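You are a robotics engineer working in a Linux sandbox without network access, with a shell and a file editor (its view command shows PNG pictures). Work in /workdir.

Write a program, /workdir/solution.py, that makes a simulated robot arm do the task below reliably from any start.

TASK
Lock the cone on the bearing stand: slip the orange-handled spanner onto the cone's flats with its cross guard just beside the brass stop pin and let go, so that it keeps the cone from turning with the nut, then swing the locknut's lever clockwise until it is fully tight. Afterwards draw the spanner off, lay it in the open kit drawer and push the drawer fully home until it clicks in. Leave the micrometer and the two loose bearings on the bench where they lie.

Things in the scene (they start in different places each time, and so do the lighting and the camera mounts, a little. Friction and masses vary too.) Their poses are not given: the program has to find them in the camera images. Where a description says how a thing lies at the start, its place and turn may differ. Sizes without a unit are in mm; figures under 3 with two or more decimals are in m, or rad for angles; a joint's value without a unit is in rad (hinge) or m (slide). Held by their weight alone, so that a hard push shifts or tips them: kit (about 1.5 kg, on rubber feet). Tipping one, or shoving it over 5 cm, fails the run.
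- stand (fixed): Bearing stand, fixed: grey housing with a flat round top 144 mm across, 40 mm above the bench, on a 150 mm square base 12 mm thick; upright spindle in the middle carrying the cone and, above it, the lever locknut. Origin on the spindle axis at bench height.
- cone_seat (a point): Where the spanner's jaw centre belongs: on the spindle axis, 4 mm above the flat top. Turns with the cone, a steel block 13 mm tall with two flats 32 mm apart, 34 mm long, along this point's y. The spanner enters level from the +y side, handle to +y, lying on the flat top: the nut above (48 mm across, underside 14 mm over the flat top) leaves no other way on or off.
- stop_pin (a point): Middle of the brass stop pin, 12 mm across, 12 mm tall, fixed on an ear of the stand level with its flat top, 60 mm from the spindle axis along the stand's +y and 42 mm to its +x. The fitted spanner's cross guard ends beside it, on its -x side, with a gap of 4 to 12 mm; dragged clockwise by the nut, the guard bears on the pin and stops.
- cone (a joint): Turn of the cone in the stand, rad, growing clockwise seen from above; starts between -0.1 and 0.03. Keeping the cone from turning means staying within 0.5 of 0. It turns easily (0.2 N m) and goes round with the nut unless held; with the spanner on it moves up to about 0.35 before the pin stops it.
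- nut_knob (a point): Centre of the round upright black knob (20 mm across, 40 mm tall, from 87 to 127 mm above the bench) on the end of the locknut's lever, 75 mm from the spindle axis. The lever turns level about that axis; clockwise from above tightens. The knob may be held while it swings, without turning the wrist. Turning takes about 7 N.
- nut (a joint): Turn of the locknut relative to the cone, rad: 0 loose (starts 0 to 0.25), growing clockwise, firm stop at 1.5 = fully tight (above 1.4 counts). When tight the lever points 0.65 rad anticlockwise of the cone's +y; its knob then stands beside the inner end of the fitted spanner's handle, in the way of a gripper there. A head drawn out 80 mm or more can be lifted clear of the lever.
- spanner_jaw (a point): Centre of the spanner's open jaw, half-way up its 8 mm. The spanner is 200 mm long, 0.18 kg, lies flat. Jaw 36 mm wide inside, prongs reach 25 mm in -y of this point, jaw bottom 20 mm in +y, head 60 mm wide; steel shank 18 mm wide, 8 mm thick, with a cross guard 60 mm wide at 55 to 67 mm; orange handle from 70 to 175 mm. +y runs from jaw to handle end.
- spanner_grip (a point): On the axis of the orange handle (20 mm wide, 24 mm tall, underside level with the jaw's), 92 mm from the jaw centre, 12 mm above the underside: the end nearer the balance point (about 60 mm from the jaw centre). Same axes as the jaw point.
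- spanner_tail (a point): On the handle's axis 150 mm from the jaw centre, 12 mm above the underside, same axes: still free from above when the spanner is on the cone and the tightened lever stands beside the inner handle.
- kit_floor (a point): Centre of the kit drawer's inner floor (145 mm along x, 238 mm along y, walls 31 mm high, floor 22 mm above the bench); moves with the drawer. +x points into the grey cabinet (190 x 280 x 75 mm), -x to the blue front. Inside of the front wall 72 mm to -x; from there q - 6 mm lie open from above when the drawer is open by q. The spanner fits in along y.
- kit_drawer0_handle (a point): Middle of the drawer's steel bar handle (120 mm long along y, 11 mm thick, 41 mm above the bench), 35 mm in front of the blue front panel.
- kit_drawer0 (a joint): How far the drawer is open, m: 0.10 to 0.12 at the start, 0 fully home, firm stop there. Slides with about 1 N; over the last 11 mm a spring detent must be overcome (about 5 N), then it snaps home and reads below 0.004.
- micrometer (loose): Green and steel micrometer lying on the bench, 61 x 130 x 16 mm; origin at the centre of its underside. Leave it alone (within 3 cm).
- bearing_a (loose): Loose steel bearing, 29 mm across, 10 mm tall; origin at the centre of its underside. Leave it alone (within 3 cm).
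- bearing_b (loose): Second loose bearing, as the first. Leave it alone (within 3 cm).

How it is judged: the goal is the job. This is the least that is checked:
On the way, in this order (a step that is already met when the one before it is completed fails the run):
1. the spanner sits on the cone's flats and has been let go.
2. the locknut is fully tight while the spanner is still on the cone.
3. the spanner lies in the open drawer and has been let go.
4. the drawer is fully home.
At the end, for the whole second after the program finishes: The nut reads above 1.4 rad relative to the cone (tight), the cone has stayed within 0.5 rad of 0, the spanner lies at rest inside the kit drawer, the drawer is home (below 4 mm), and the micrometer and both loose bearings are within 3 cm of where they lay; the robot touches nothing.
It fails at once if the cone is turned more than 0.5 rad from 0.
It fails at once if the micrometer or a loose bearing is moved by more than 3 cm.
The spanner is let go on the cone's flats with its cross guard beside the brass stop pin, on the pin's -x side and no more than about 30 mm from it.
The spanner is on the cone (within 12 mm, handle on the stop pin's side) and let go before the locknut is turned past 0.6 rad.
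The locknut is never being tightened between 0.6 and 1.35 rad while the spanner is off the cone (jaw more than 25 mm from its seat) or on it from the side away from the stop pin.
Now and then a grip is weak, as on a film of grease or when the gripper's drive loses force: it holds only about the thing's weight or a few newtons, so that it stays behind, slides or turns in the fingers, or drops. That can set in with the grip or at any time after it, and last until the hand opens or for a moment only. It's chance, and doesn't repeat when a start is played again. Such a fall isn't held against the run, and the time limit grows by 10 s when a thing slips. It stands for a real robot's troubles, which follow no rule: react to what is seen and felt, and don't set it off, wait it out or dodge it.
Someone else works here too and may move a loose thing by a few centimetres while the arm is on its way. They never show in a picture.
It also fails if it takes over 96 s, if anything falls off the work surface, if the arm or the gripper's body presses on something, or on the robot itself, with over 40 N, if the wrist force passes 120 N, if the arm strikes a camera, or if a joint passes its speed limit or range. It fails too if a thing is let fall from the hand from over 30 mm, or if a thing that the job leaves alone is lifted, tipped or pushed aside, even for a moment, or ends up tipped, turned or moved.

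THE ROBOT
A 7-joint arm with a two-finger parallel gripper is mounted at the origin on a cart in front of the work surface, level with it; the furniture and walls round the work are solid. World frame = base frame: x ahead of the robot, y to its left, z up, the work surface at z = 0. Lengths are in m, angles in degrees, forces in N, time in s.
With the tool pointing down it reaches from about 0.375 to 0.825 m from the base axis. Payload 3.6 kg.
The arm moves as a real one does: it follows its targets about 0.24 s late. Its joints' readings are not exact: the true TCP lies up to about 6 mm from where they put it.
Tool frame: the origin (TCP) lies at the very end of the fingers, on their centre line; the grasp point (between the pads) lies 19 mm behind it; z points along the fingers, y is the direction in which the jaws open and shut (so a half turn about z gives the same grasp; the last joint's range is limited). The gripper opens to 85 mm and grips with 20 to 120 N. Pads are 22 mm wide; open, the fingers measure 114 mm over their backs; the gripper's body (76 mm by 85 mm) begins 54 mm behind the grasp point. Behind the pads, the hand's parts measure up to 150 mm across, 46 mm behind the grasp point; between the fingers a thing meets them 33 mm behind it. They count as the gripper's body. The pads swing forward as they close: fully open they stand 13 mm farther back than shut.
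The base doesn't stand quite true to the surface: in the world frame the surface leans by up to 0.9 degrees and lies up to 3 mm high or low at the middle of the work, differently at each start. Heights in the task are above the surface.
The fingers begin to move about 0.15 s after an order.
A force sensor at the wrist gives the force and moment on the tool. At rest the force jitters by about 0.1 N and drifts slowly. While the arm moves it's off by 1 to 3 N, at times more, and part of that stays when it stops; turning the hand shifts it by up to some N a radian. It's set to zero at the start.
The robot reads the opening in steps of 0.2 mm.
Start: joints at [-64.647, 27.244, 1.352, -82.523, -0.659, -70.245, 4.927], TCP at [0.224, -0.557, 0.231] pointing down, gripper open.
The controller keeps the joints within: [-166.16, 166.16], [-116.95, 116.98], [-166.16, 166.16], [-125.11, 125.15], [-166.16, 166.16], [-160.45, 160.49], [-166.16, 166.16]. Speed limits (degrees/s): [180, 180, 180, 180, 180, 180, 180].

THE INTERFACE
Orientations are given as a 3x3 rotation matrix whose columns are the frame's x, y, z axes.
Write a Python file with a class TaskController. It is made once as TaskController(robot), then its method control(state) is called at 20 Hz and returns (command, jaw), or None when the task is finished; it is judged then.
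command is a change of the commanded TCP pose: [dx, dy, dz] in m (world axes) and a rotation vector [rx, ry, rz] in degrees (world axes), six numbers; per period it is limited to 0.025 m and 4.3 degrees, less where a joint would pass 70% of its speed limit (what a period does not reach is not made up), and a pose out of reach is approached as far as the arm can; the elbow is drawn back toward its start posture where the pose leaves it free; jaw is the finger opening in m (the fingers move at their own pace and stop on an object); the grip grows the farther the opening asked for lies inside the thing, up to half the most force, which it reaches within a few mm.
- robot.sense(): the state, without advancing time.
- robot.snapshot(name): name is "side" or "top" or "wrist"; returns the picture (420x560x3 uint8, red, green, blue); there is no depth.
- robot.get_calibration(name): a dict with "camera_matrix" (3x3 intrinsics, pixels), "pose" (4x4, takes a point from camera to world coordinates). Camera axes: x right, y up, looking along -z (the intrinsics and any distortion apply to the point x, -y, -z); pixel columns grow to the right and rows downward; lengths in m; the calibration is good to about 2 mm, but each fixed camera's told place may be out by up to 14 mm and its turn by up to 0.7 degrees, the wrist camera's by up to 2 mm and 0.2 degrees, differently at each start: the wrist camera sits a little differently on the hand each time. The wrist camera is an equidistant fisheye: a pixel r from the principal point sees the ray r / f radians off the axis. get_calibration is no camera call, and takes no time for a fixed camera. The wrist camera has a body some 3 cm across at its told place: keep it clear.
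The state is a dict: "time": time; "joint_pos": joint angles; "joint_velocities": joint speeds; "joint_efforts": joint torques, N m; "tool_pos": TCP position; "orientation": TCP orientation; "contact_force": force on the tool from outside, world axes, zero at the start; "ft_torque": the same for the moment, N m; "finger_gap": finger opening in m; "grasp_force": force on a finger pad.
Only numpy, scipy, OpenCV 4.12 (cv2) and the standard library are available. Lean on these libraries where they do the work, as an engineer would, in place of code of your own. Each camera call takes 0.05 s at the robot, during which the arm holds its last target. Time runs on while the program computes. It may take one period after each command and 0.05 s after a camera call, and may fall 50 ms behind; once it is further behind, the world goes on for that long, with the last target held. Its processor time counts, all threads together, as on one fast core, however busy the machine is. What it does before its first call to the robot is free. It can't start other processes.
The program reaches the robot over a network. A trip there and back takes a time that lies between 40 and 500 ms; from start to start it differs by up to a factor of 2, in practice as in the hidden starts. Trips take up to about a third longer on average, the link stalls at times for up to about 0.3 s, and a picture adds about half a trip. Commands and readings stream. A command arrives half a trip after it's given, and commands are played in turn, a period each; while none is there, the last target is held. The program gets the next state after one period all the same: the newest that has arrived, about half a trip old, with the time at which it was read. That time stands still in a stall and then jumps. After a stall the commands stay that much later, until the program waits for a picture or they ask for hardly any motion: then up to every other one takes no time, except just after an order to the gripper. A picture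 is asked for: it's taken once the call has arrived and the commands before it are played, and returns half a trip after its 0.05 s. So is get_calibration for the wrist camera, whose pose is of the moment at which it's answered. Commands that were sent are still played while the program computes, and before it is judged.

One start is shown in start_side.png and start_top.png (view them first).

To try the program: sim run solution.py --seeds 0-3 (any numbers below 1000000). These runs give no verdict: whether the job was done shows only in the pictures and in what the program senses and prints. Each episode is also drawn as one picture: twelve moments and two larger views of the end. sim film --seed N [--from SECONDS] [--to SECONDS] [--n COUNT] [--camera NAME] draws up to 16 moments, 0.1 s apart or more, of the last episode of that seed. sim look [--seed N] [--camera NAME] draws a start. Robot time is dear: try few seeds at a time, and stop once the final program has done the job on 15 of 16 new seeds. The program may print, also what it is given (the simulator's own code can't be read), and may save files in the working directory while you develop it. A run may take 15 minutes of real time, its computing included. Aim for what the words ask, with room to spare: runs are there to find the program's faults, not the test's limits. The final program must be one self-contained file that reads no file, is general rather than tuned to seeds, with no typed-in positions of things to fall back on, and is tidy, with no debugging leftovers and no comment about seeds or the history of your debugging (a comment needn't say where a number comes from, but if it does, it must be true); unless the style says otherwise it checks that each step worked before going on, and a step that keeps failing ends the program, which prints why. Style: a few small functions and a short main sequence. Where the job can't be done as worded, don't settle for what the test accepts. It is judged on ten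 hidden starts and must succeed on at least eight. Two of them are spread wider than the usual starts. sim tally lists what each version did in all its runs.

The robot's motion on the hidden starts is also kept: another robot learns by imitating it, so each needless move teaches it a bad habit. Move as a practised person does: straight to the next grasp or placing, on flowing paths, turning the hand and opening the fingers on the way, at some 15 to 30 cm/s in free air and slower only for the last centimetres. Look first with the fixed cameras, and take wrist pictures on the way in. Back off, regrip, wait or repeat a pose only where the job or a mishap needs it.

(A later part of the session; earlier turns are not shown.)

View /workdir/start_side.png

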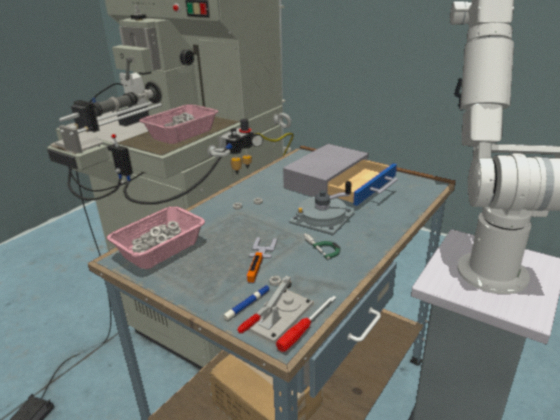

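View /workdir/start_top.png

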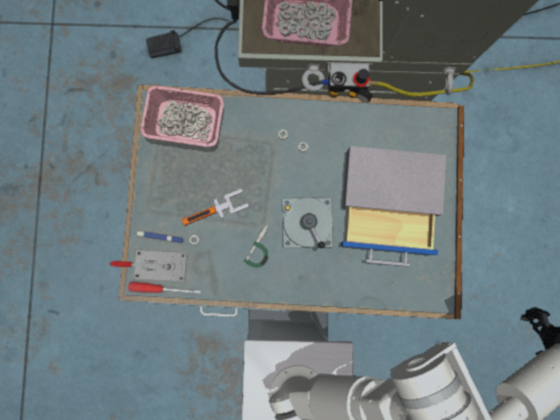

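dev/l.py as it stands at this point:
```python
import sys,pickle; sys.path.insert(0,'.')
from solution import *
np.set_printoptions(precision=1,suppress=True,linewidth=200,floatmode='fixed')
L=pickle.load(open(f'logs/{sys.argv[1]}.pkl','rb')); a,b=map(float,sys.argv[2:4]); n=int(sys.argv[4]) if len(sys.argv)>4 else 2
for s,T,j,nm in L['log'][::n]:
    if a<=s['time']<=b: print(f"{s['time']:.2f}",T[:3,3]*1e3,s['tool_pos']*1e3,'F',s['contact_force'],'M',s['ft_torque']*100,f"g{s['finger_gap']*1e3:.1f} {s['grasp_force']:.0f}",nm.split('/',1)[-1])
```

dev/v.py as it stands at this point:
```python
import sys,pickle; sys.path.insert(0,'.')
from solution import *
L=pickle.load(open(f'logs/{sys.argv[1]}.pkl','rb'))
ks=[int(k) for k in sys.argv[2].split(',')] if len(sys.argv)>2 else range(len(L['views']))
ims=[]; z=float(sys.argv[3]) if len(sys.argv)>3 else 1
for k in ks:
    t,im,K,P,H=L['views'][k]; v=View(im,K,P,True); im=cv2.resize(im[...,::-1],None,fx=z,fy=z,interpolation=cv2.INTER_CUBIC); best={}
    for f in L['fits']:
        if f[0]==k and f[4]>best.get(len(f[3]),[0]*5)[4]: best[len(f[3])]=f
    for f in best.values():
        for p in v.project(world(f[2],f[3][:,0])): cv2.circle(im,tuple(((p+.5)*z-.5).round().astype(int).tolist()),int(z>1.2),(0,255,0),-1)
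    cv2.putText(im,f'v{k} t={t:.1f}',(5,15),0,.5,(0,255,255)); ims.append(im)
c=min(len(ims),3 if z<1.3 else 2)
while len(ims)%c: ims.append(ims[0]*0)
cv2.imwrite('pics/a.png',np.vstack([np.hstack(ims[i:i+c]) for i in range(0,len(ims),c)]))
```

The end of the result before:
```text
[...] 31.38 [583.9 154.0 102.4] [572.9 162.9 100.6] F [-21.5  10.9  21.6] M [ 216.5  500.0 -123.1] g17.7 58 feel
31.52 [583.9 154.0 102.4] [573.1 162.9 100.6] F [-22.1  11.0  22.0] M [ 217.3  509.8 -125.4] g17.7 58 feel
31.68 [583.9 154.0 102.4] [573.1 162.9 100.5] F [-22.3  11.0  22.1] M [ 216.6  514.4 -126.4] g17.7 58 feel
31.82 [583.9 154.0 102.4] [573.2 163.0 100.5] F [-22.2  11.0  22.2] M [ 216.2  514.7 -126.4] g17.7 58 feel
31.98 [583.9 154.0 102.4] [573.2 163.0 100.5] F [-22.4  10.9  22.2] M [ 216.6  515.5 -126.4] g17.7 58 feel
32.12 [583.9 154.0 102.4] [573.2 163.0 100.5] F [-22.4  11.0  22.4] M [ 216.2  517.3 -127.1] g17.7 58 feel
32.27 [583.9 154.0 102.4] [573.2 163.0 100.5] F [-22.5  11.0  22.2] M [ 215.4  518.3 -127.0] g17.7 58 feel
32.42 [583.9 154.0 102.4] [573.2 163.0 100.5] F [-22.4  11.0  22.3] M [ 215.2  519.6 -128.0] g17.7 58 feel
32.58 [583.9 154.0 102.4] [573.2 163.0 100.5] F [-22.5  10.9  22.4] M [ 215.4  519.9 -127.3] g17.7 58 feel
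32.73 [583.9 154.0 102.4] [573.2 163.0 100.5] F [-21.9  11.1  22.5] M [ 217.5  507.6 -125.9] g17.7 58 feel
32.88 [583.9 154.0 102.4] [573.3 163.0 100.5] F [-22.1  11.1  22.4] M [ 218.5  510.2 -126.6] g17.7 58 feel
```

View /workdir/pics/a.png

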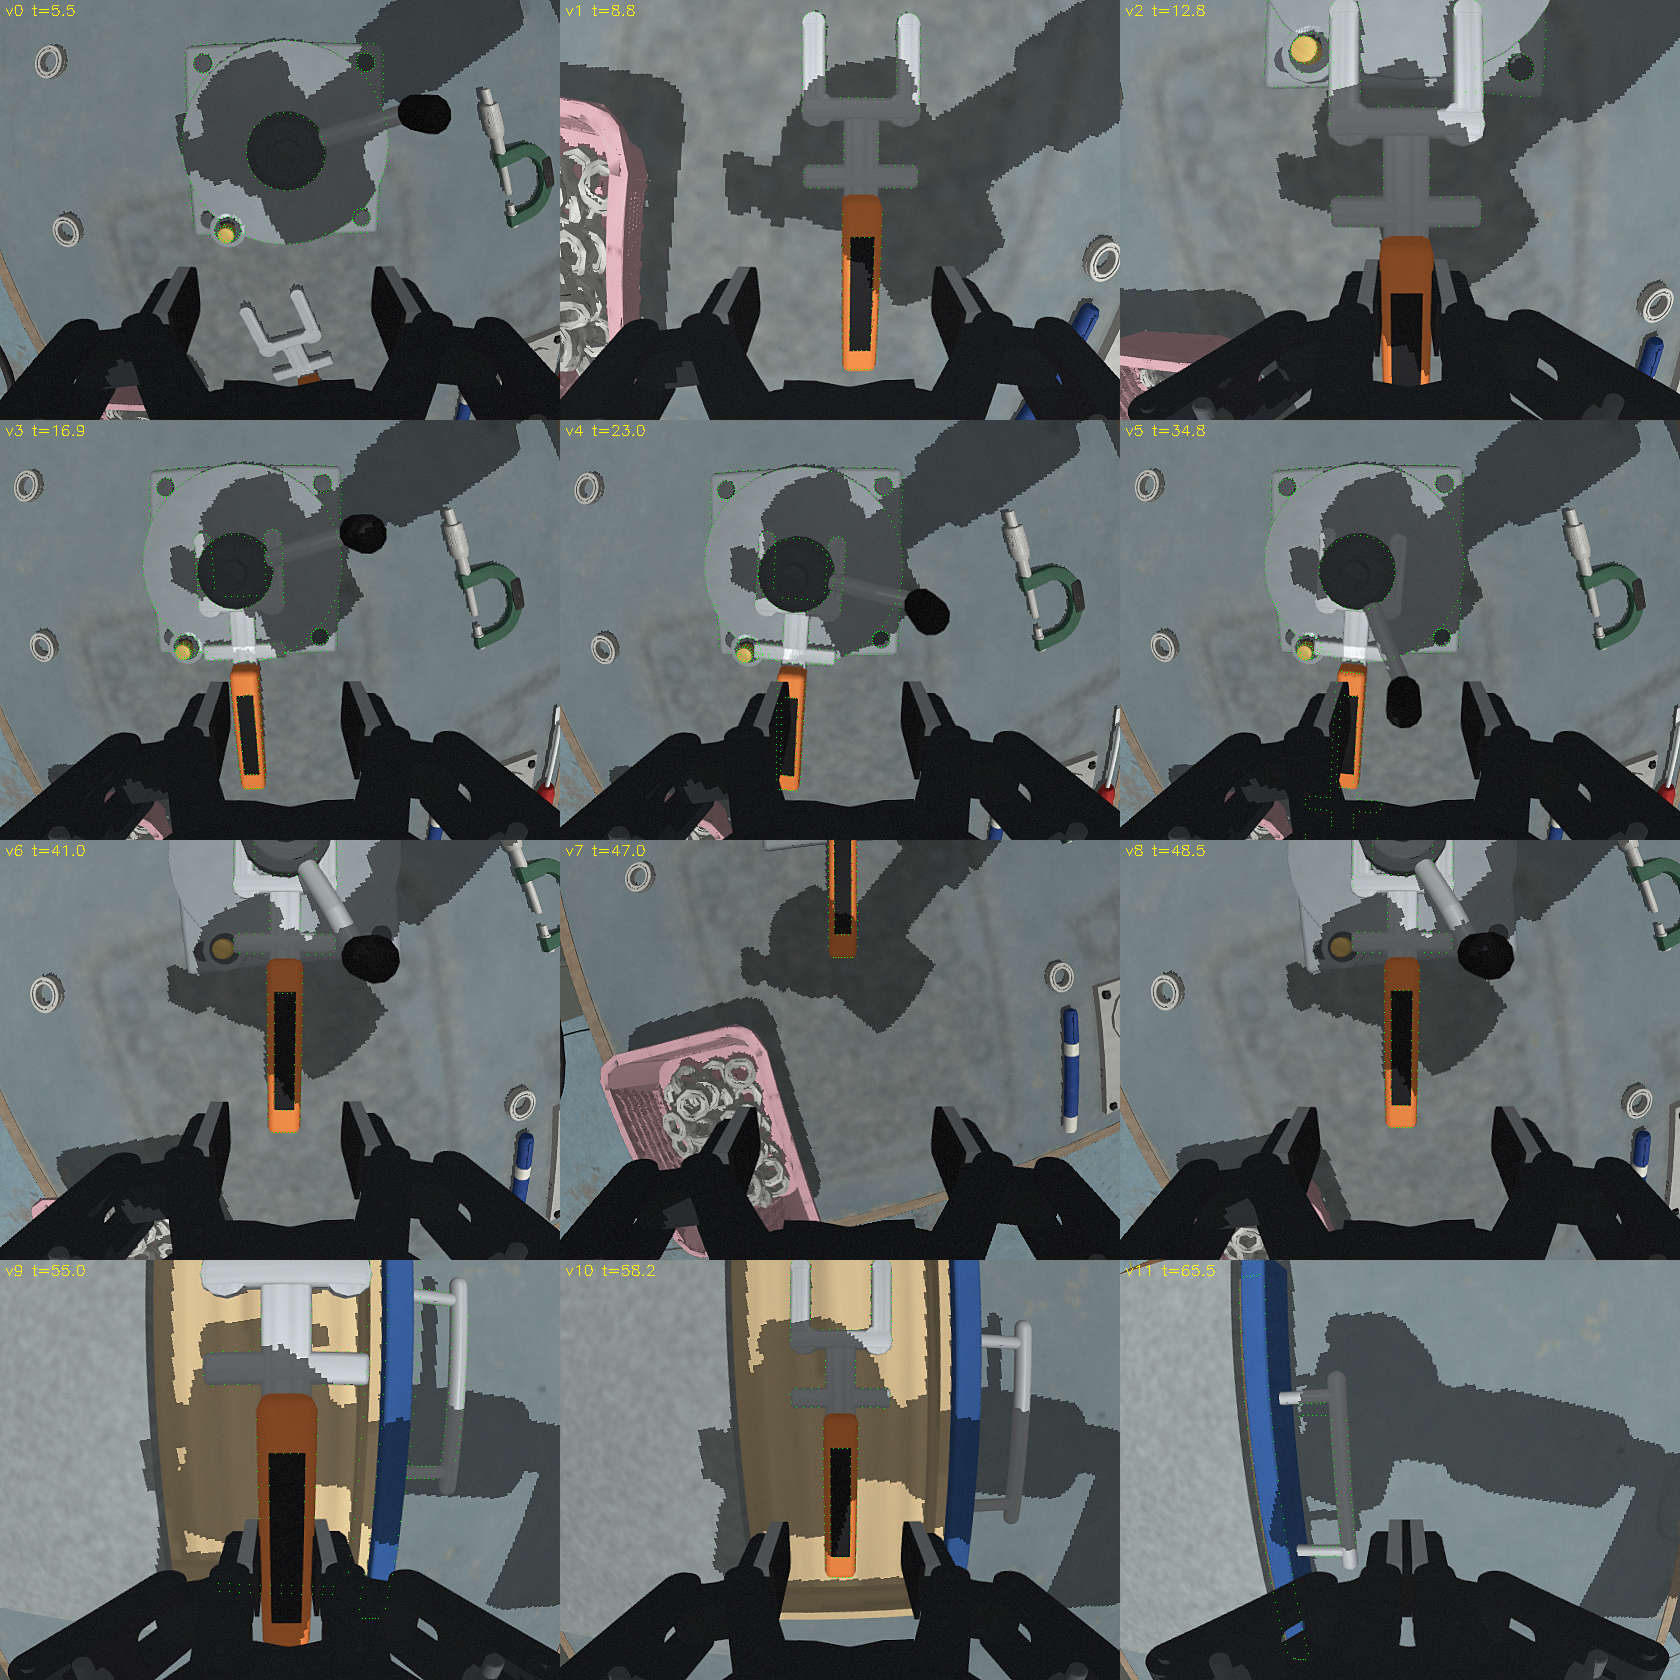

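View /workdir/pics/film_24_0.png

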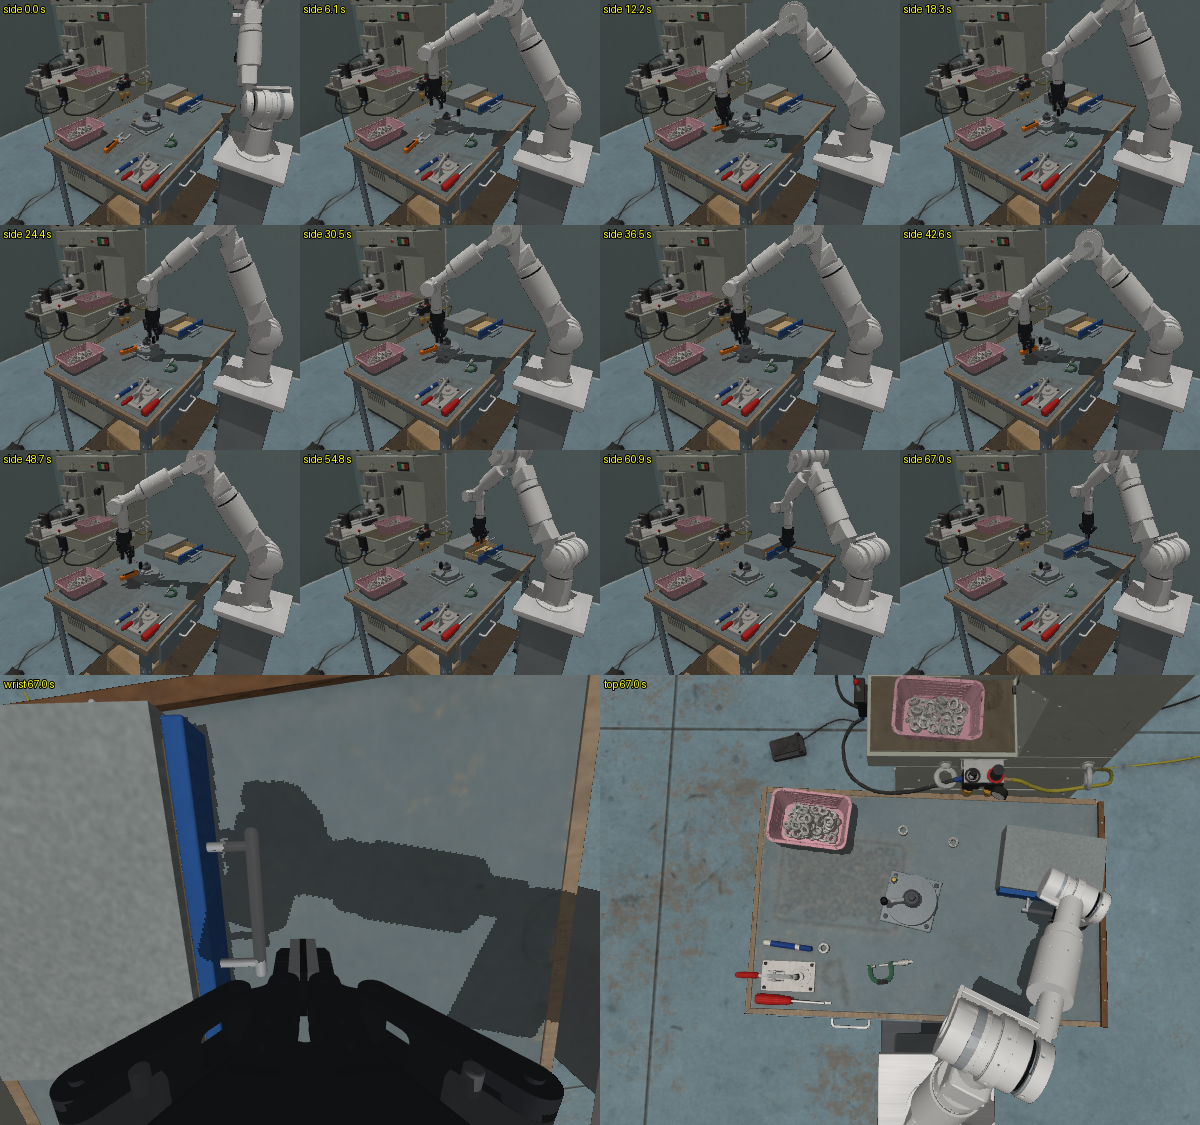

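```bash
cd /workdir; python3 dev/l.py 579_79 9 16 3; echo;python3 dev/l.py 579_79 42 45.5 3; echo; python3 dev/l.py 579_79 50 65 4; python3 dev/v.py 578_45 1,2,3,4 1.7
```

View /workdir/pics/a.png

```text
9.04 [611.1 320.2  51.2] [616.9 322.4  65.1] F [ 2.2 -0.5 -0.2] M [-0.9 -7.9 -0.3] g70.0 0 take_spanner/move/feel
9.19 [608.1 319.1  33.8] [617.5 322.8  63.9] F [ 2.8 -0.9  0.8] M [ -0.2 -12.3   0.1] g50.7 0 take_spanner/move/feel
9.34 [608.0 319.1  21.2] [613.2 321.2  52.8] F [ 2.6 -0.3 -0.1] M [-1.0 -8.3  0.1] g46.0 0 take_spanner/move/feel
9.45 [608.0 319.1  14.0] [610.5 320.2  42.0] F [ 2.0 -0.5  0.3] M [-1.5 -6.2 -0.3] g46.0 0 take_spanner/move/feel
9.64 [608.0 319.1  10.4] [608.5 319.4  25.8] F [ 2.7 -1.4 -0.1] M [-2.6 -6.3 -0.2] g46.0 0 take_spanner/move/feel
9.79 [608.0 319.1  10.0] [608.3 319.2  18.5] F [ 1.7 -0.4 -0.2] M [-0.9 -6.6 -0.2] g46.0 0 take_spanner/move/feel
9.94 [608.0 319.1  10.0] [608.1 319.1  13.4] F [ 1.9 -0.5 -0.3] M [-1.9 -7.1 -0.4] g46.0 0 take_spanner/move/feel
10.09 [608.0 319.1  10.0] [608.1 319.1  11.1] F [ 2.0 -0.4 -0.0] M [-0.8 -7.0 -0.2] g46.0 0 take_spanner/grip
10.23 [608.0 319.1  10.0] [608.0 319.1  10.4] F [ 1.9 -0.5 -0.1] M [-1.2 -6.7  0.8] g46.0 0 take_spanner/grip
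10.39 [608.0 319.1  10.0] [607.9 319.0  10.0] F [ 2.1 -0.5 -0.3] M [-0.8 -6.5 -0.9] g42.4 0 take_spanner/grip
10.54 [608.0 319.1  10.0] [607.8 318.9   9.9] F [ 2.5 -0.3  0.2] M [ 0.8 -7.9  0.3] g20.3 0 take_spanner/grip
10.69 [608.0 319.1  11.7] [607.8 319.0  10.1] F [ 2.3 -0.0  5.2] M [  9.3 -21.8  -0.3] g18.6 63 move/feel
10.84 [607.9 319.0  26.4] [607.8 318.9  10.1] F [3.3 0.4 3.9] M [ 15.7 -41.1   1.1] g18.6 63 move/feel
10.99 [608.0 311.1  47.2] [607.5 318.8  10.1] F [3.2 0.2 2.1] M [ 11.1 -37.3   3.0] g18.6 63 move/feel
11.14 [608.8 278.1  59.5] [604.8 317.5  14.0] F [ 0.8 -0.8 -3.2] M [ 5.2 -2.3 -0.1] g18.6 62 move/feel
11.28 [609.7 240.8  68.1] [606.1 315.8  31.7] F [ 1.2  0.3 -2.4] M [14.2 -3.8 -0.3] g18.6 62 move/feel
11.44 [610.0 226.1  71.5] [609.7 296.3  51.2] F [ 2.5 -1.3 -3.1] M [ 6.9 -8.2 -0.2] g18.6 61 move/feel
11.59 [610.0 225.6  71.6] [611.2 263.2  62.4] F [ 2.8 -1.2 -1.6] M [ -0.5 -11.3   0.0] g18.6 59 move/feel
11.74 [610.0 225.6  71.6] [612.9 234.4  68.8] F [ 4.9 -4.9 -2.1] M [-10.5 -17.9  -0.9] g18.6 59 move/feel
11.88 [610.0 225.6  71.6] [610.0 227.4  70.6] F [ 3.9 -2.4 -2.7] M [  0.5 -14.9   0.5] g18.6 59 move/feel
12.04 [610.0 225.6  71.6] [609.3 230.8  71.2] F [ 4.0 -2.5 -2.4] M [ -1.8 -14.5  -1.2] g18.6 59 move/feel
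12.19 [610.0 225.6  71.6] [609.4 228.4  71.4] F [ 4.3 -2.3 -2.5] M [ -1.2 -15.9   0.8] g18.6 59 move/feel
12.34 [610.0 225.6  71.6] [609.9 226.4  71.6] F [ 4.1 -1.8 -2.1] M [  0.6 -15.4   0.0] g18.6 59 move/feel
12.49 [610.0 225.6  71.6] [610.1 225.9  71.6] F [ 4.2 -1.7 -2.0] M [  0.8 -15.6  -0.3] g18.6 59 move/feel
12.84 [610.0 225.3  70.6] [610.1 225.6  71.6] F [ 4.3 -1.8 -2.0] M [  0.5 -16.1  -0.0] g18.6 59 move/feel
12.99 [608.9 223.2  61.9] [610.1 225.6  71.6] F [ 4.3 -2.0 -2.0] M [  1.1 -15.6   0.7] g18.6 59 move/feel
13.14 [607.2 218.6  53.0] [610.4 224.1  71.8] F [ 4.4 -2.1 -1.2] M [  4.6 -16.0   0.1] g18.6 59 move/feel
13.29 [605.8 212.3  51.7] [609.1 219.0  64.2] F [ 4.5 -2.5 -2.9] M [  1.9 -17.0   0.5] g18.6 59 move/feel
13.44 [604.3 205.7  51.6] [607.4 217.1  56.4] F [ 3.5 -1.8 -2.8] M [  5.6 -14.7   0.6] g18.6 59 move/feel
13.59 [602.9 199.1  51.5] [605.8 218.9  54.4] F [ 4.1 -0.9 -2.8] M [ 19.9 -15.4   1.1] g18.6 59 move/feel
13.73 [601.5 192.4  51.4] [603.9 211.2  51.4] F [ 4.1 -1.7 -2.7] M [ 11.0 -18.1   1.5] g18.6 59 move/feel
13.89 [599.7 184.4  51.4] [602.5 202.3  49.6] F [ 4.3 -1.4 -0.4] M [  0.4 -21.3   2.3] g18.6 59 move/feel
14.04 [597.7 174.8  51.3] [601.1 194.3  49.9] F [ 4.0 -1.7 -2.8] M [ 10.0 -17.3   1.3] g18.6 59 move/feel
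14.19 [596.0 167.1  50.8] [599.7 185.9  50.6] F [ 4.1 -2.2 -2.8] M [  8.6 -17.7   1.2] g18.6 59 move/feel
14.34 [595.4 164.3  50.4] [598.1 176.9  51.0] F [ 4.2 -2.3 -2.7] M [  8.3 -17.4   1.1] g18.6 59 move/feel
14.49 [595.4 164.2  50.4] [596.6 169.6  50.9] F [ 4.2 -2.2 -2.6] M [  6.8 -16.6   1.5] g18.6 59 move/feel
14.64 [595.4 164.2  50.4] [595.8 165.9  50.6] F [ 4.2 -2.5 -3.2] M [  8.6 -17.0   1.4] g18.6 59 move/feel
14.79 [595.4 164.2  50.4] [595.5 164.5  50.5] F [ 4.2 -2.1 -2.9] M [ 10.2 -17.5   1.5] g18.6 59 let_go/release
14.94 [595.4 164.2  50.4] [595.5 163.6  50.5] F [ 4.2 -2.4 -2.9] M [  8.9 -17.2   1.7] g18.6 59 let_go/release
15.08 [595.4 164.2  52.0] [595.7 163.6  50.8] F [ 4.0 -2.0 -0.6] M [  0.2 -14.5   1.2] g37.0 0 inspect_stand/move/feel
15.24 [595.4 164.2  66.7] [595.4 164.0  50.7] F [ 4.2 -2.2 -0.8] M [ -1.4 -13.8   0.7] g46.0 0 inspect_stand/move/feel
15.39 [595.4 164.2  90.4] [594.8 164.0  53.1] F [ 4.4 -2.6 -1.1] M [  0.2 -15.7   0.7] g46.0 0 inspect_stand/move/feel
15.54 [595.0 163.8 114.3] [593.5 163.5  65.0] F [ 3.9 -2.8 -1.3] M [ -1.0 -15.1   1.9] g46.0 0 inspect_stand/move/feel
15.69 [585.9 153.1 137.9] [594.8 164.0  85.9] F [ 4.8 -2.5 -1.4] M [  0.2 -17.1   1.3] g46.0 0 inspect_stand/move/feel
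15.84 [566.6 130.4 159.0] [594.1 162.4 108.9] F [ 5.1 -1.4 -0.8] M [  1.9 -17.6   0.8] g46.0 0 inspect_stand/move/feel
15.99 [558.4 120.7 167.2] [588.1 153.7 134.0] F [ 4.1 -1.9  0.0] M [  0.3 -17.3   1.2] g46.0 0 inspect_stand/move/feel

42.11 [620.3 200.3  46.7] [620.5 200.4  55.1] F [ 4.8 -2.9  0.1] M [ -9.0 -18.2   0.5] g46.0 0 take_spanner/move/feel
42.26 [620.3 200.3  46.7] [620.5 200.3  49.7] F [ 5.2 -2.9 -0.1] M [ -9.3 -16.9   1.0] g46.0 0 take_spanner/move/feel
42.41 [620.3 200.3  46.7] [620.6 200.0  47.6] F [ 5.0 -3.0 -0.2] M [ -8.9 -17.6   0.3] g46.0 0 take_spanner/grip
42.55 [620.3 200.3  46.7] [620.7 199.6  46.9] F [ 4.9 -3.0  0.2] M [ -8.6 -17.1   0.6] g46.0 0 take_spanner/grip
42.71 [620.3 200.3  46.7] [620.8 199.3  46.7] F [ 5.1 -3.1  0.1] M [ -9.7 -17.9   0.3] g34.0 0 take_spanner/grip
42.86 [620.3 200.3  46.7] [620.7 199.7  46.6] F [ 5.4 -2.5  0.9] M [-27.3 -18.5  -4.2] g18.8 62 take_spanner/grip
43.01 [620.8 201.5  46.8] [620.7 199.7  46.6] F [ 5.0 -3.3  0.9] M [-22.5 -18.8  -4.0] g18.8 62 move/feel
43.16 [622.8 206.5  47.3] [620.7 199.7  46.5] F [ 5.1 -3.6  0.9] M [-27.1 -21.6  -2.5] g18.8 62 move/feel
43.31 [625.5 213.4  47.9] [620.7 199.8  46.1] F [ 5.5 -4.1  3.8] M [-27.0 -25.1   1.2] g18.8 62 move/feel
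43.46 [628.8 223.3  48.3] [621.2 199.9  45.8] F [ 0.2 -4.8  1.5] M [-48.1  59.9   3.2] g18.8 62 move/feel
43.61 [632.5 234.9  48.5] [623.3 205.9  45.7] F [ 0.2 -6.3  0.1] M [-65.3  65.2   2.5] g18.9 56 move/feel
43.76 [637.5 250.7  48.8] [626.6 215.3  46.1] F [ 0.3 -6.0  0.9] M [-63.1  62.8   1.2] g18.9 54 move/feel
43.88 [644.5 272.7  49.3] [629.6 223.8  46.4] F [ 1.1 -6.8  0.6] M [-62.9  58.6   1.6] g18.9 53 move/feel
44.06 [650.8 291.5  58.5] [635.5 241.1  46.8] F [ 1.8 -5.9 -0.2] M [-51.3  40.6   0.1] g18.9 44 move/feel
44.21 [653.3 297.0  79.4] [640.5 254.1  48.0] F [ 5.9 -3.7 -0.4] M [-12.4 -17.8   0.1] g12.5 0 move/feel/stop
44.36 [653.3 297.0  79.4] [646.4 274.0  50.9] F [ 4.0 -2.9 -1.2] M [-10.0 -17.0   0.1] g7.9 0 move/feel/stop
44.51 [653.3 297.0  79.4] [649.0 293.6  63.3] F [ 6.0 -1.8  0.8] M [ -7.4 -19.4   0.2] g7.9 0 move/feel/stop
44.66 [653.3 297.0  79.4] [651.0 297.5  71.4] F [ 5.6 -3.2  0.1] M [ -8.5 -17.9   0.9] g7.9 0 move/feel/stop
44.81 [653.3 297.0  79.4] [651.5 298.6  74.5] F [ 4.9 -2.7 -0.5] M [ -8.0 -16.7   0.2] g7.9 0 move/feel/stop
44.96 [653.3 297.0  79.4] [652.7 297.6  77.2] F [ 5.3 -2.9 -0.6] M [ -8.1 -18.3   1.2] g7.9 0 find_spanner/let_go/release
45.11 [653.3 297.0  79.4] [653.3 296.9  78.4] F [ 4.8 -3.3 -0.4] M [-10.1 -16.6   0.8] g7.9 0 find_spanner/let_go/release
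45.26 [653.3 297.0  79.4] [653.5 296.7  78.9] F [ 5.0 -3.2 -0.4] M [ -9.5 -17.2   0.2] g25.0 0 find_spanner/let_go/release
45.40 [653.3 297.0  84.1] [653.6 296.7  79.2] F [ 4.9 -3.1 -0.2] M [ -9.3 -16.7   0.1] g45.3 0 find_spanner/move/feel

50.17 [620.3 200.1  45.5] [620.3 199.3  45.6] F [ 5.2 -2.9 -0.2] M [ -9.6 -17.2   0.6] g41.2 0 take_spanner/grip
50.37 [620.3 200.1  45.5] [620.5 199.2  45.5] F [ 6.2 -2.7  2.5] M [-18.0 -27.5   1.8] g18.8 62 take_spanner/grip
50.57 [621.3 202.6  45.8] [620.5 199.2  45.5] F [ 6.0 -2.4  1.8] M [-13.2 -27.7   1.9] g18.8 62 move/feel
50.73 [624.5 210.7  46.7] [620.5 199.2  45.4] F [ 6.1 -3.6  4.4] M [-37.1 -33.2   1.3] g18.8 62 move/feel
50.97 [628.8 223.3  47.2] [620.6 199.2  45.2] F [ 5.3 -3.9  4.5] M [-44.8 -25.8  22.9] g18.8 62 move/feel
51.17 [634.0 239.5  47.5] [621.5 199.7  44.9] F [-1.6 -8.4  1.9] M [-123.3  101.0   14.6] g18.8 62 move/feel
51.37 [642.3 265.6  48.0] [626.5 210.6  45.3] F [ 6.2 -5.6 -0.7] M [-23.4 -27.5   0.9] g18.8 61 move/feel
51.57 [650.9 291.4  58.6] [631.0 236.7  46.4] F [ 3.8 -0.8 -2.2] M [21.6 -7.0 -3.6] g18.8 61 move/feel
51.76 [655.0 299.2 107.5] [639.1 256.1  47.3] F [ 4.7 -3.2 -2.0] M [  3.2 -23.9   0.8] g18.8 61 move/feel
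51.97 [653.8 286.5 146.9] [646.9 281.9  55.6] F [ 4.6 -2.9 -3.7] M [  6.6 -23.5   0.8] g18.8 61 move/feel
52.17 [642.3 235.2 150.0] [651.4 295.4  86.1] F [ 5.3 -2.2 -3.1] M [  9.9 -23.1  -0.7] g18.8 61 move/feel
52.37 [629.8 180.6 150.0] [652.5 291.4 126.4] F [ 3.5 -2.0 -2.3] M [13.5 -6.8 -3.6] g18.8 61 move/feel
52.57 [617.4 126.0 150.0] [646.3 252.2 145.0] F [ 4.9 -3.3 -1.1] M [  8.0 -22.4   0.2] g18.8 61 move/feel
52.77 [605.0  71.4 150.0] [635.6 200.3 148.6] F [ 5.1 -1.1 -3.0] M [  8.2 -21.2   1.2] g18.8 61 move/feel
52.97 [592.5  16.8 150.0] [623.7 146.0 149.4] F [ 4.3 -2.7 -1.7] M [  8.0 -20.4   0.8] g18.8 61 move/feel
53.17 [580.1 -37.8 150.0] [611.5  91.3 149.6] F [ 4.0 -2.4 -1.0] M [  7.2 -18.7   0.8] g18.8 61 move/feel
53.36 [567.7 -92.4 150.0] [599.7  38.9 149.7] F [ 4.0 -1.6 -2.4] M [  7.8 -18.6   1.4] g18.8 61 move/feel
53.57 [ 555.3 -146.8  149.9] [586.9 -18.0 149.7] F [ 4.0 -2.3 -2.7] M [  7.7 -18.9  -0.2] g18.8 61 move/feel
53.77 [ 546.6 -189.1  142.0] [574.6 -72.7 149.7] F [ 3.9 -1.5 -2.2] M [  9.1 -16.6  -0.1] g18.8 61 move/feel
53.97 [ 542.6 -215.7  124.0] [ 562.4 -126.9  149.5] F [ 4.4 -1.9 -3.1] M [  8.1 -17.1   0.3] g18.8 61 move/feel
54.17 [ 539.6 -236.1  109.5] [ 551.4 -176.4  146.9] F [ 3.6 -3.1 -1.8] M [  6.3 -16.0   0.2] g18.8 61 move/feel
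54.37 [ 539.2 -238.8  107.6] [ 544.6 -208.1  132.7] F [ 4.5 -1.6 -1.9] M [  8.5 -17.5   0.2] g18.8 61 move/feel
54.57 [ 539.2 -238.8  107.6] [ 540.7 -229.8  116.1] F [ 3.8 -2.4 -2.9] M [  5.1 -15.2   0.1] g18.8 61 move/feel
54.77 [ 539.2 -238.8  107.6] [ 539.5 -237.4  109.4] F [ 3.8 -1.6 -2.3] M [  8.3 -15.5   0.5] g18.8 61 move/feel
55.27 [ 541.4 -240.1  103.8] [ 540.6 -236.1  107.5] F [ 4.4  0.1 -2.3] M [ 25.9 -21.9   1.3] g18.8 61 feel
55.48 [ 549.3 -246.0   78.9] [ 539.3 -238.9  105.9] F [ 3.9 -1.8 -1.3] M [  6.7 -15.3  -0.4] g18.8 61 feel
55.67 [ 550.6 -246.9   50.5] [ 543.2 -243.0   92.4] F [ 4.2 -2.4 -0.9] M [  4.5 -17.1  -0.6] g18.8 61 feel
55.87 [ 550.6 -246.9   38.3] [ 548.9 -247.9   68.8] F [ 3.6 -1.1 -2.1] M [  4.4 -17.4  -0.9] g18.8 61 feel
56.08 [ 550.6 -246.9   34.9] [ 550.9 -250.1   48.4] F [ 4.3 -2.0 -1.4] M [  4.0 -14.9  -0.6] g18.8 61 feel
56.27 [ 550.6 -246.9   34.9] [ 550.7 -248.4   38.4] F [ 4.1 -2.0 -2.5] M [  3.9 -16.2  -0.5] g18.8 61 feel
56.48 [ 550.6 -246.9   34.9] [ 551.1 -246.4   35.4] F [ 4.0 -2.0 -1.6] M [  5.5 -15.7  -1.1] g18.8 61 let_go/release
56.67 [ 550.6 -246.9   34.9] [ 550.8 -246.7   34.7] F [ 4.1 -1.7 -1.7] M [  4.2 -16.1  -0.7] g18.8 61 let_go/release
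56.87 [ 550.3 -248.0   39.4] [ 550.4 -247.5   34.7] F [ 3.8 -2.0  0.4] M [ -8.7 -12.1  -0.4] g44.4 0 move/feel
57.08 [ 548.9 -254.3   66.0] [ 550.3 -247.8   34.8] F [ 4.3 -1.8  0.3] M [-10.0 -16.9  -0.2] g46.0 0 move/feel
57.27 [ 547.2 -261.7   97.0] [ 546.7 -249.5   45.9] F [ 4.5 -2.6 -0.3] M [ -7.3 -14.8  -0.9] g46.0 0 move/feel
57.48 [ 546.1 -266.4  116.8] [ 547.2 -258.3   75.3] F [ 4.6 -1.7 -0.1] M [ -7.5 -14.4   0.5] g46.0 0 move/feel
57.67 [ 546.1 -266.7  118.0] [ 546.5 -264.5  102.5] F [ 3.1 -2.2  0.0] M [ -5.8 -14.1  -0.8] g46.0 0 move/feel
57.88 [ 546.1 -266.7  118.0] [ 545.8 -266.8  114.1] F [ 4.1 -2.2 -0.3] M [ -6.3 -13.6  -0.2] g46.0 0 move/feel
58.23 [ 542.7 -267.6  116.9] [ 545.5 -267.4  117.2] F [ 3.8 -1.8 -0.1] M [ -6.2 -13.2  -0.1] g46.0 0 move/feel
58.42 [ 503.7 -269.8  113.8] [ 545.6 -267.5  118.1] F [ 3.9 -1.7 -0.3] M [ -5.4 -13.5   0.1] g41.2 0 move/feel
58.62 [ 448.0 -273.1  109.4] [ 529.0 -268.3  117.0] F [ 3.8 -1.4  0.2] M [ -5.1 -17.9   0.3] g11.5 0 move/feel
58.83 [ 407.8 -275.4   97.2] [ 485.3 -272.0  113.9] F [ 4.8 -1.8  0.7] M [ -4.6 -14.6   0.1] g0.0 0 move/feel
59.02 [ 403.4 -275.4   67.0] [ 436.0 -274.9  107.4] F [ 2.5 -1.6  0.8] M [-4.6 -7.5  0.8] g0.0 0 move/feel
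59.23 [ 405.2 -275.7   42.0] [ 410.7 -279.1   89.5] F [ 3.8 -1.9  0.7] M [ -6.3 -12.9   0.6] g0.0 0 move/feel
59.42 [ 412.3 -277.0   34.1] [ 405.4 -278.8   63.7] F [ 3.7 -2.2 -0.1] M [ -6.0 -11.3  -0.7] g0.0 0 move/feel
59.62 [ 426.2 -279.4   34.0] [ 407.2 -278.9   43.7] F [ 4.2 -2.1 -0.5] M [ -6.3 -15.0   0.4] g0.0 0 move/feel
59.83 [ 449.2 -283.4   34.0] [ 415.5 -278.5   36.0] F [ 3.2 -1.9  0.1] M [ 3.9 45.7  2.6] g-0.0 3 move/feel
60.02 [ 472.8 -287.5   34.0] [ 434.5 -281.1   34.9] F [ 2.4 -1.0  2.6] M [ 8.8 10.7  1.8] g-0.0 1 move/feel
60.23 [ 495.6 -291.4   34.0] [ 457.6 -284.3   34.6] F [ 2.6 -0.6  3.0] M [4.3 9.8 1.0] g-0.0 1 move/feel
60.42 [ 504.6 -293.0   34.0] [ 481.3 -287.5   34.5] F [ 2.5 -1.8  3.0] M [-4.9  5.6  0.8] g-0.0 1 move/feel
60.62 [ 504.7 -293.0   34.0] [ 498.6 -289.9   34.3] F [ 3.7 -1.2  0.8] M [ 7.3 -5.1  1.4] g-0.0 1 move/feel
60.83 [ 504.7 -293.0   34.0] [ 503.8 -291.2   34.1] F [ 3.5 -0.9  0.2] M [14.1 -0.3  1.7] g-0.0 0 move/feel
61.02 [ 505.0 -293.1   34.0] [ 504.9 -292.1   34.4] F [ 3.6 -1.2  0.3] M [12.5  0.2  1.5] g-0.0 0 feel
61.23 [ 506.7 -293.4   34.0] [ 504.9 -292.8   34.5] F [ 3.3 -0.9  0.1] M [14.6  0.8  2.1] g-0.0 1 feel
61.42 [ 508.6 -293.7   34.0] [ 505.8 -293.2   34.5] F [ 2.9 -0.7  0.4] M [18.6  1.2  2.7] g-0.0 1 feel
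61.62 [ 510.6 -294.0   34.0] [ 507.5 -293.6   34.5] F [ 3.2 -0.4  0.0] M [18.4  1.4  2.0] g-0.0 1 feel
61.83 [ 512.6 -294.4   34.0] [ 509.4 -294.0   34.5] F [ 3.2 -0.2  0.1] M [21.3  1.2  2.5] g-0.0 1 feel
62.02 [ 514.5 -294.7   34.0] [ 511.2 -294.3   34.5] F [ 3.3 -0.1  0.1] M [20.4 -0.3  2.6] g-0.0 1 feel
62.23 [ 516.5 -295.1   34.0] [ 513.0 -294.7   34.5] F [ 3.1 -0.5  0.3] M [19.5  2.0  1.6] g-0.0 1 feel
62.42 [ 518.5 -295.4   34.0] [ 515.0 -295.0   34.5] F [ 2.7 -0.3  0.5] M [19.1  1.6  2.3] g-0.0 1 feel
62.62 [ 520.5 -295.8   34.0] [ 516.8 -295.3   34.5] F [ 2.4 -0.1  0.8] M [23.9 13.2  2.6] g-0.0 1 feel
62.83 [ 522.4 -296.1   34.0] [ 517.7 -295.4   34.3] F [-1.6  1.5  3.5] M [53.9 83.8  4.7] g-0.0 3 feel
63.02 [ 524.4 -296.4   34.0] [ 519.0 -295.6   34.3] F [-3.5  2.2  5.3] M [ 67.5 109.6   4.7] g-0.0 4 feel
63.23 [ 526.4 -296.8   34.0] [ 521.6 -296.0   34.3] F [-1.0  2.0  3.3] M [60.2 72.1  4.9] g-0.0 3 feel
63.42 [ 528.1 -297.1   34.0] [ 525.1 -296.6   34.5] F [2.6 0.1 0.5] M [25.3  5.7  2.0] g-0.0 1 feel
63.62 [ 528.3 -297.1   34.0] [ 527.2 -297.6   34.7] F [ 4.1 -2.2 -0.3] M [ -6.0 -14.0  -0.7] g0.0 0 feel
63.83 [ 528.3 -297.1   34.0] [ 527.5 -297.6   34.5] F [ 1.8 -1.6  1.4] M [ 0.1 24.3  1.4] g-0.0 1 feel
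64.02 [ 523.2 -296.2   37.1] [ 527.6 -297.6   34.5] F [ 0.5 -0.8  2.5] M [12.8 47.3  1.4] g-0.0 2 move/feel
64.22 [ 510.6 -294.0   51.1] [ 527.6 -297.6   34.4] F [ 0.3 -0.7  2.7] M [17.3 51.4  1.7] g-0.0 2 move/feel
64.42 [ 508.6 -293.7   80.7] [ 522.4 -294.9   39.6] F [ 4.8 -1.3 -0.2] M [ -2.5 -17.5   0.8] g0.0 0 move/feel
64.62 [ 508.6 -293.7  111.9] [ 512.2 -293.9   59.4] F [ 3.8 -2.3  0.3] M [ -7.4 -14.7  -0.6] g0.0 0 move/feel
64.83 [ 508.6 -293.7  125.8] [ 507.9 -292.9   87.1] F [ 4.4 -1.9  0.3] M [ -5.5 -14.6   0.5] g0.0 0 move/feel
```

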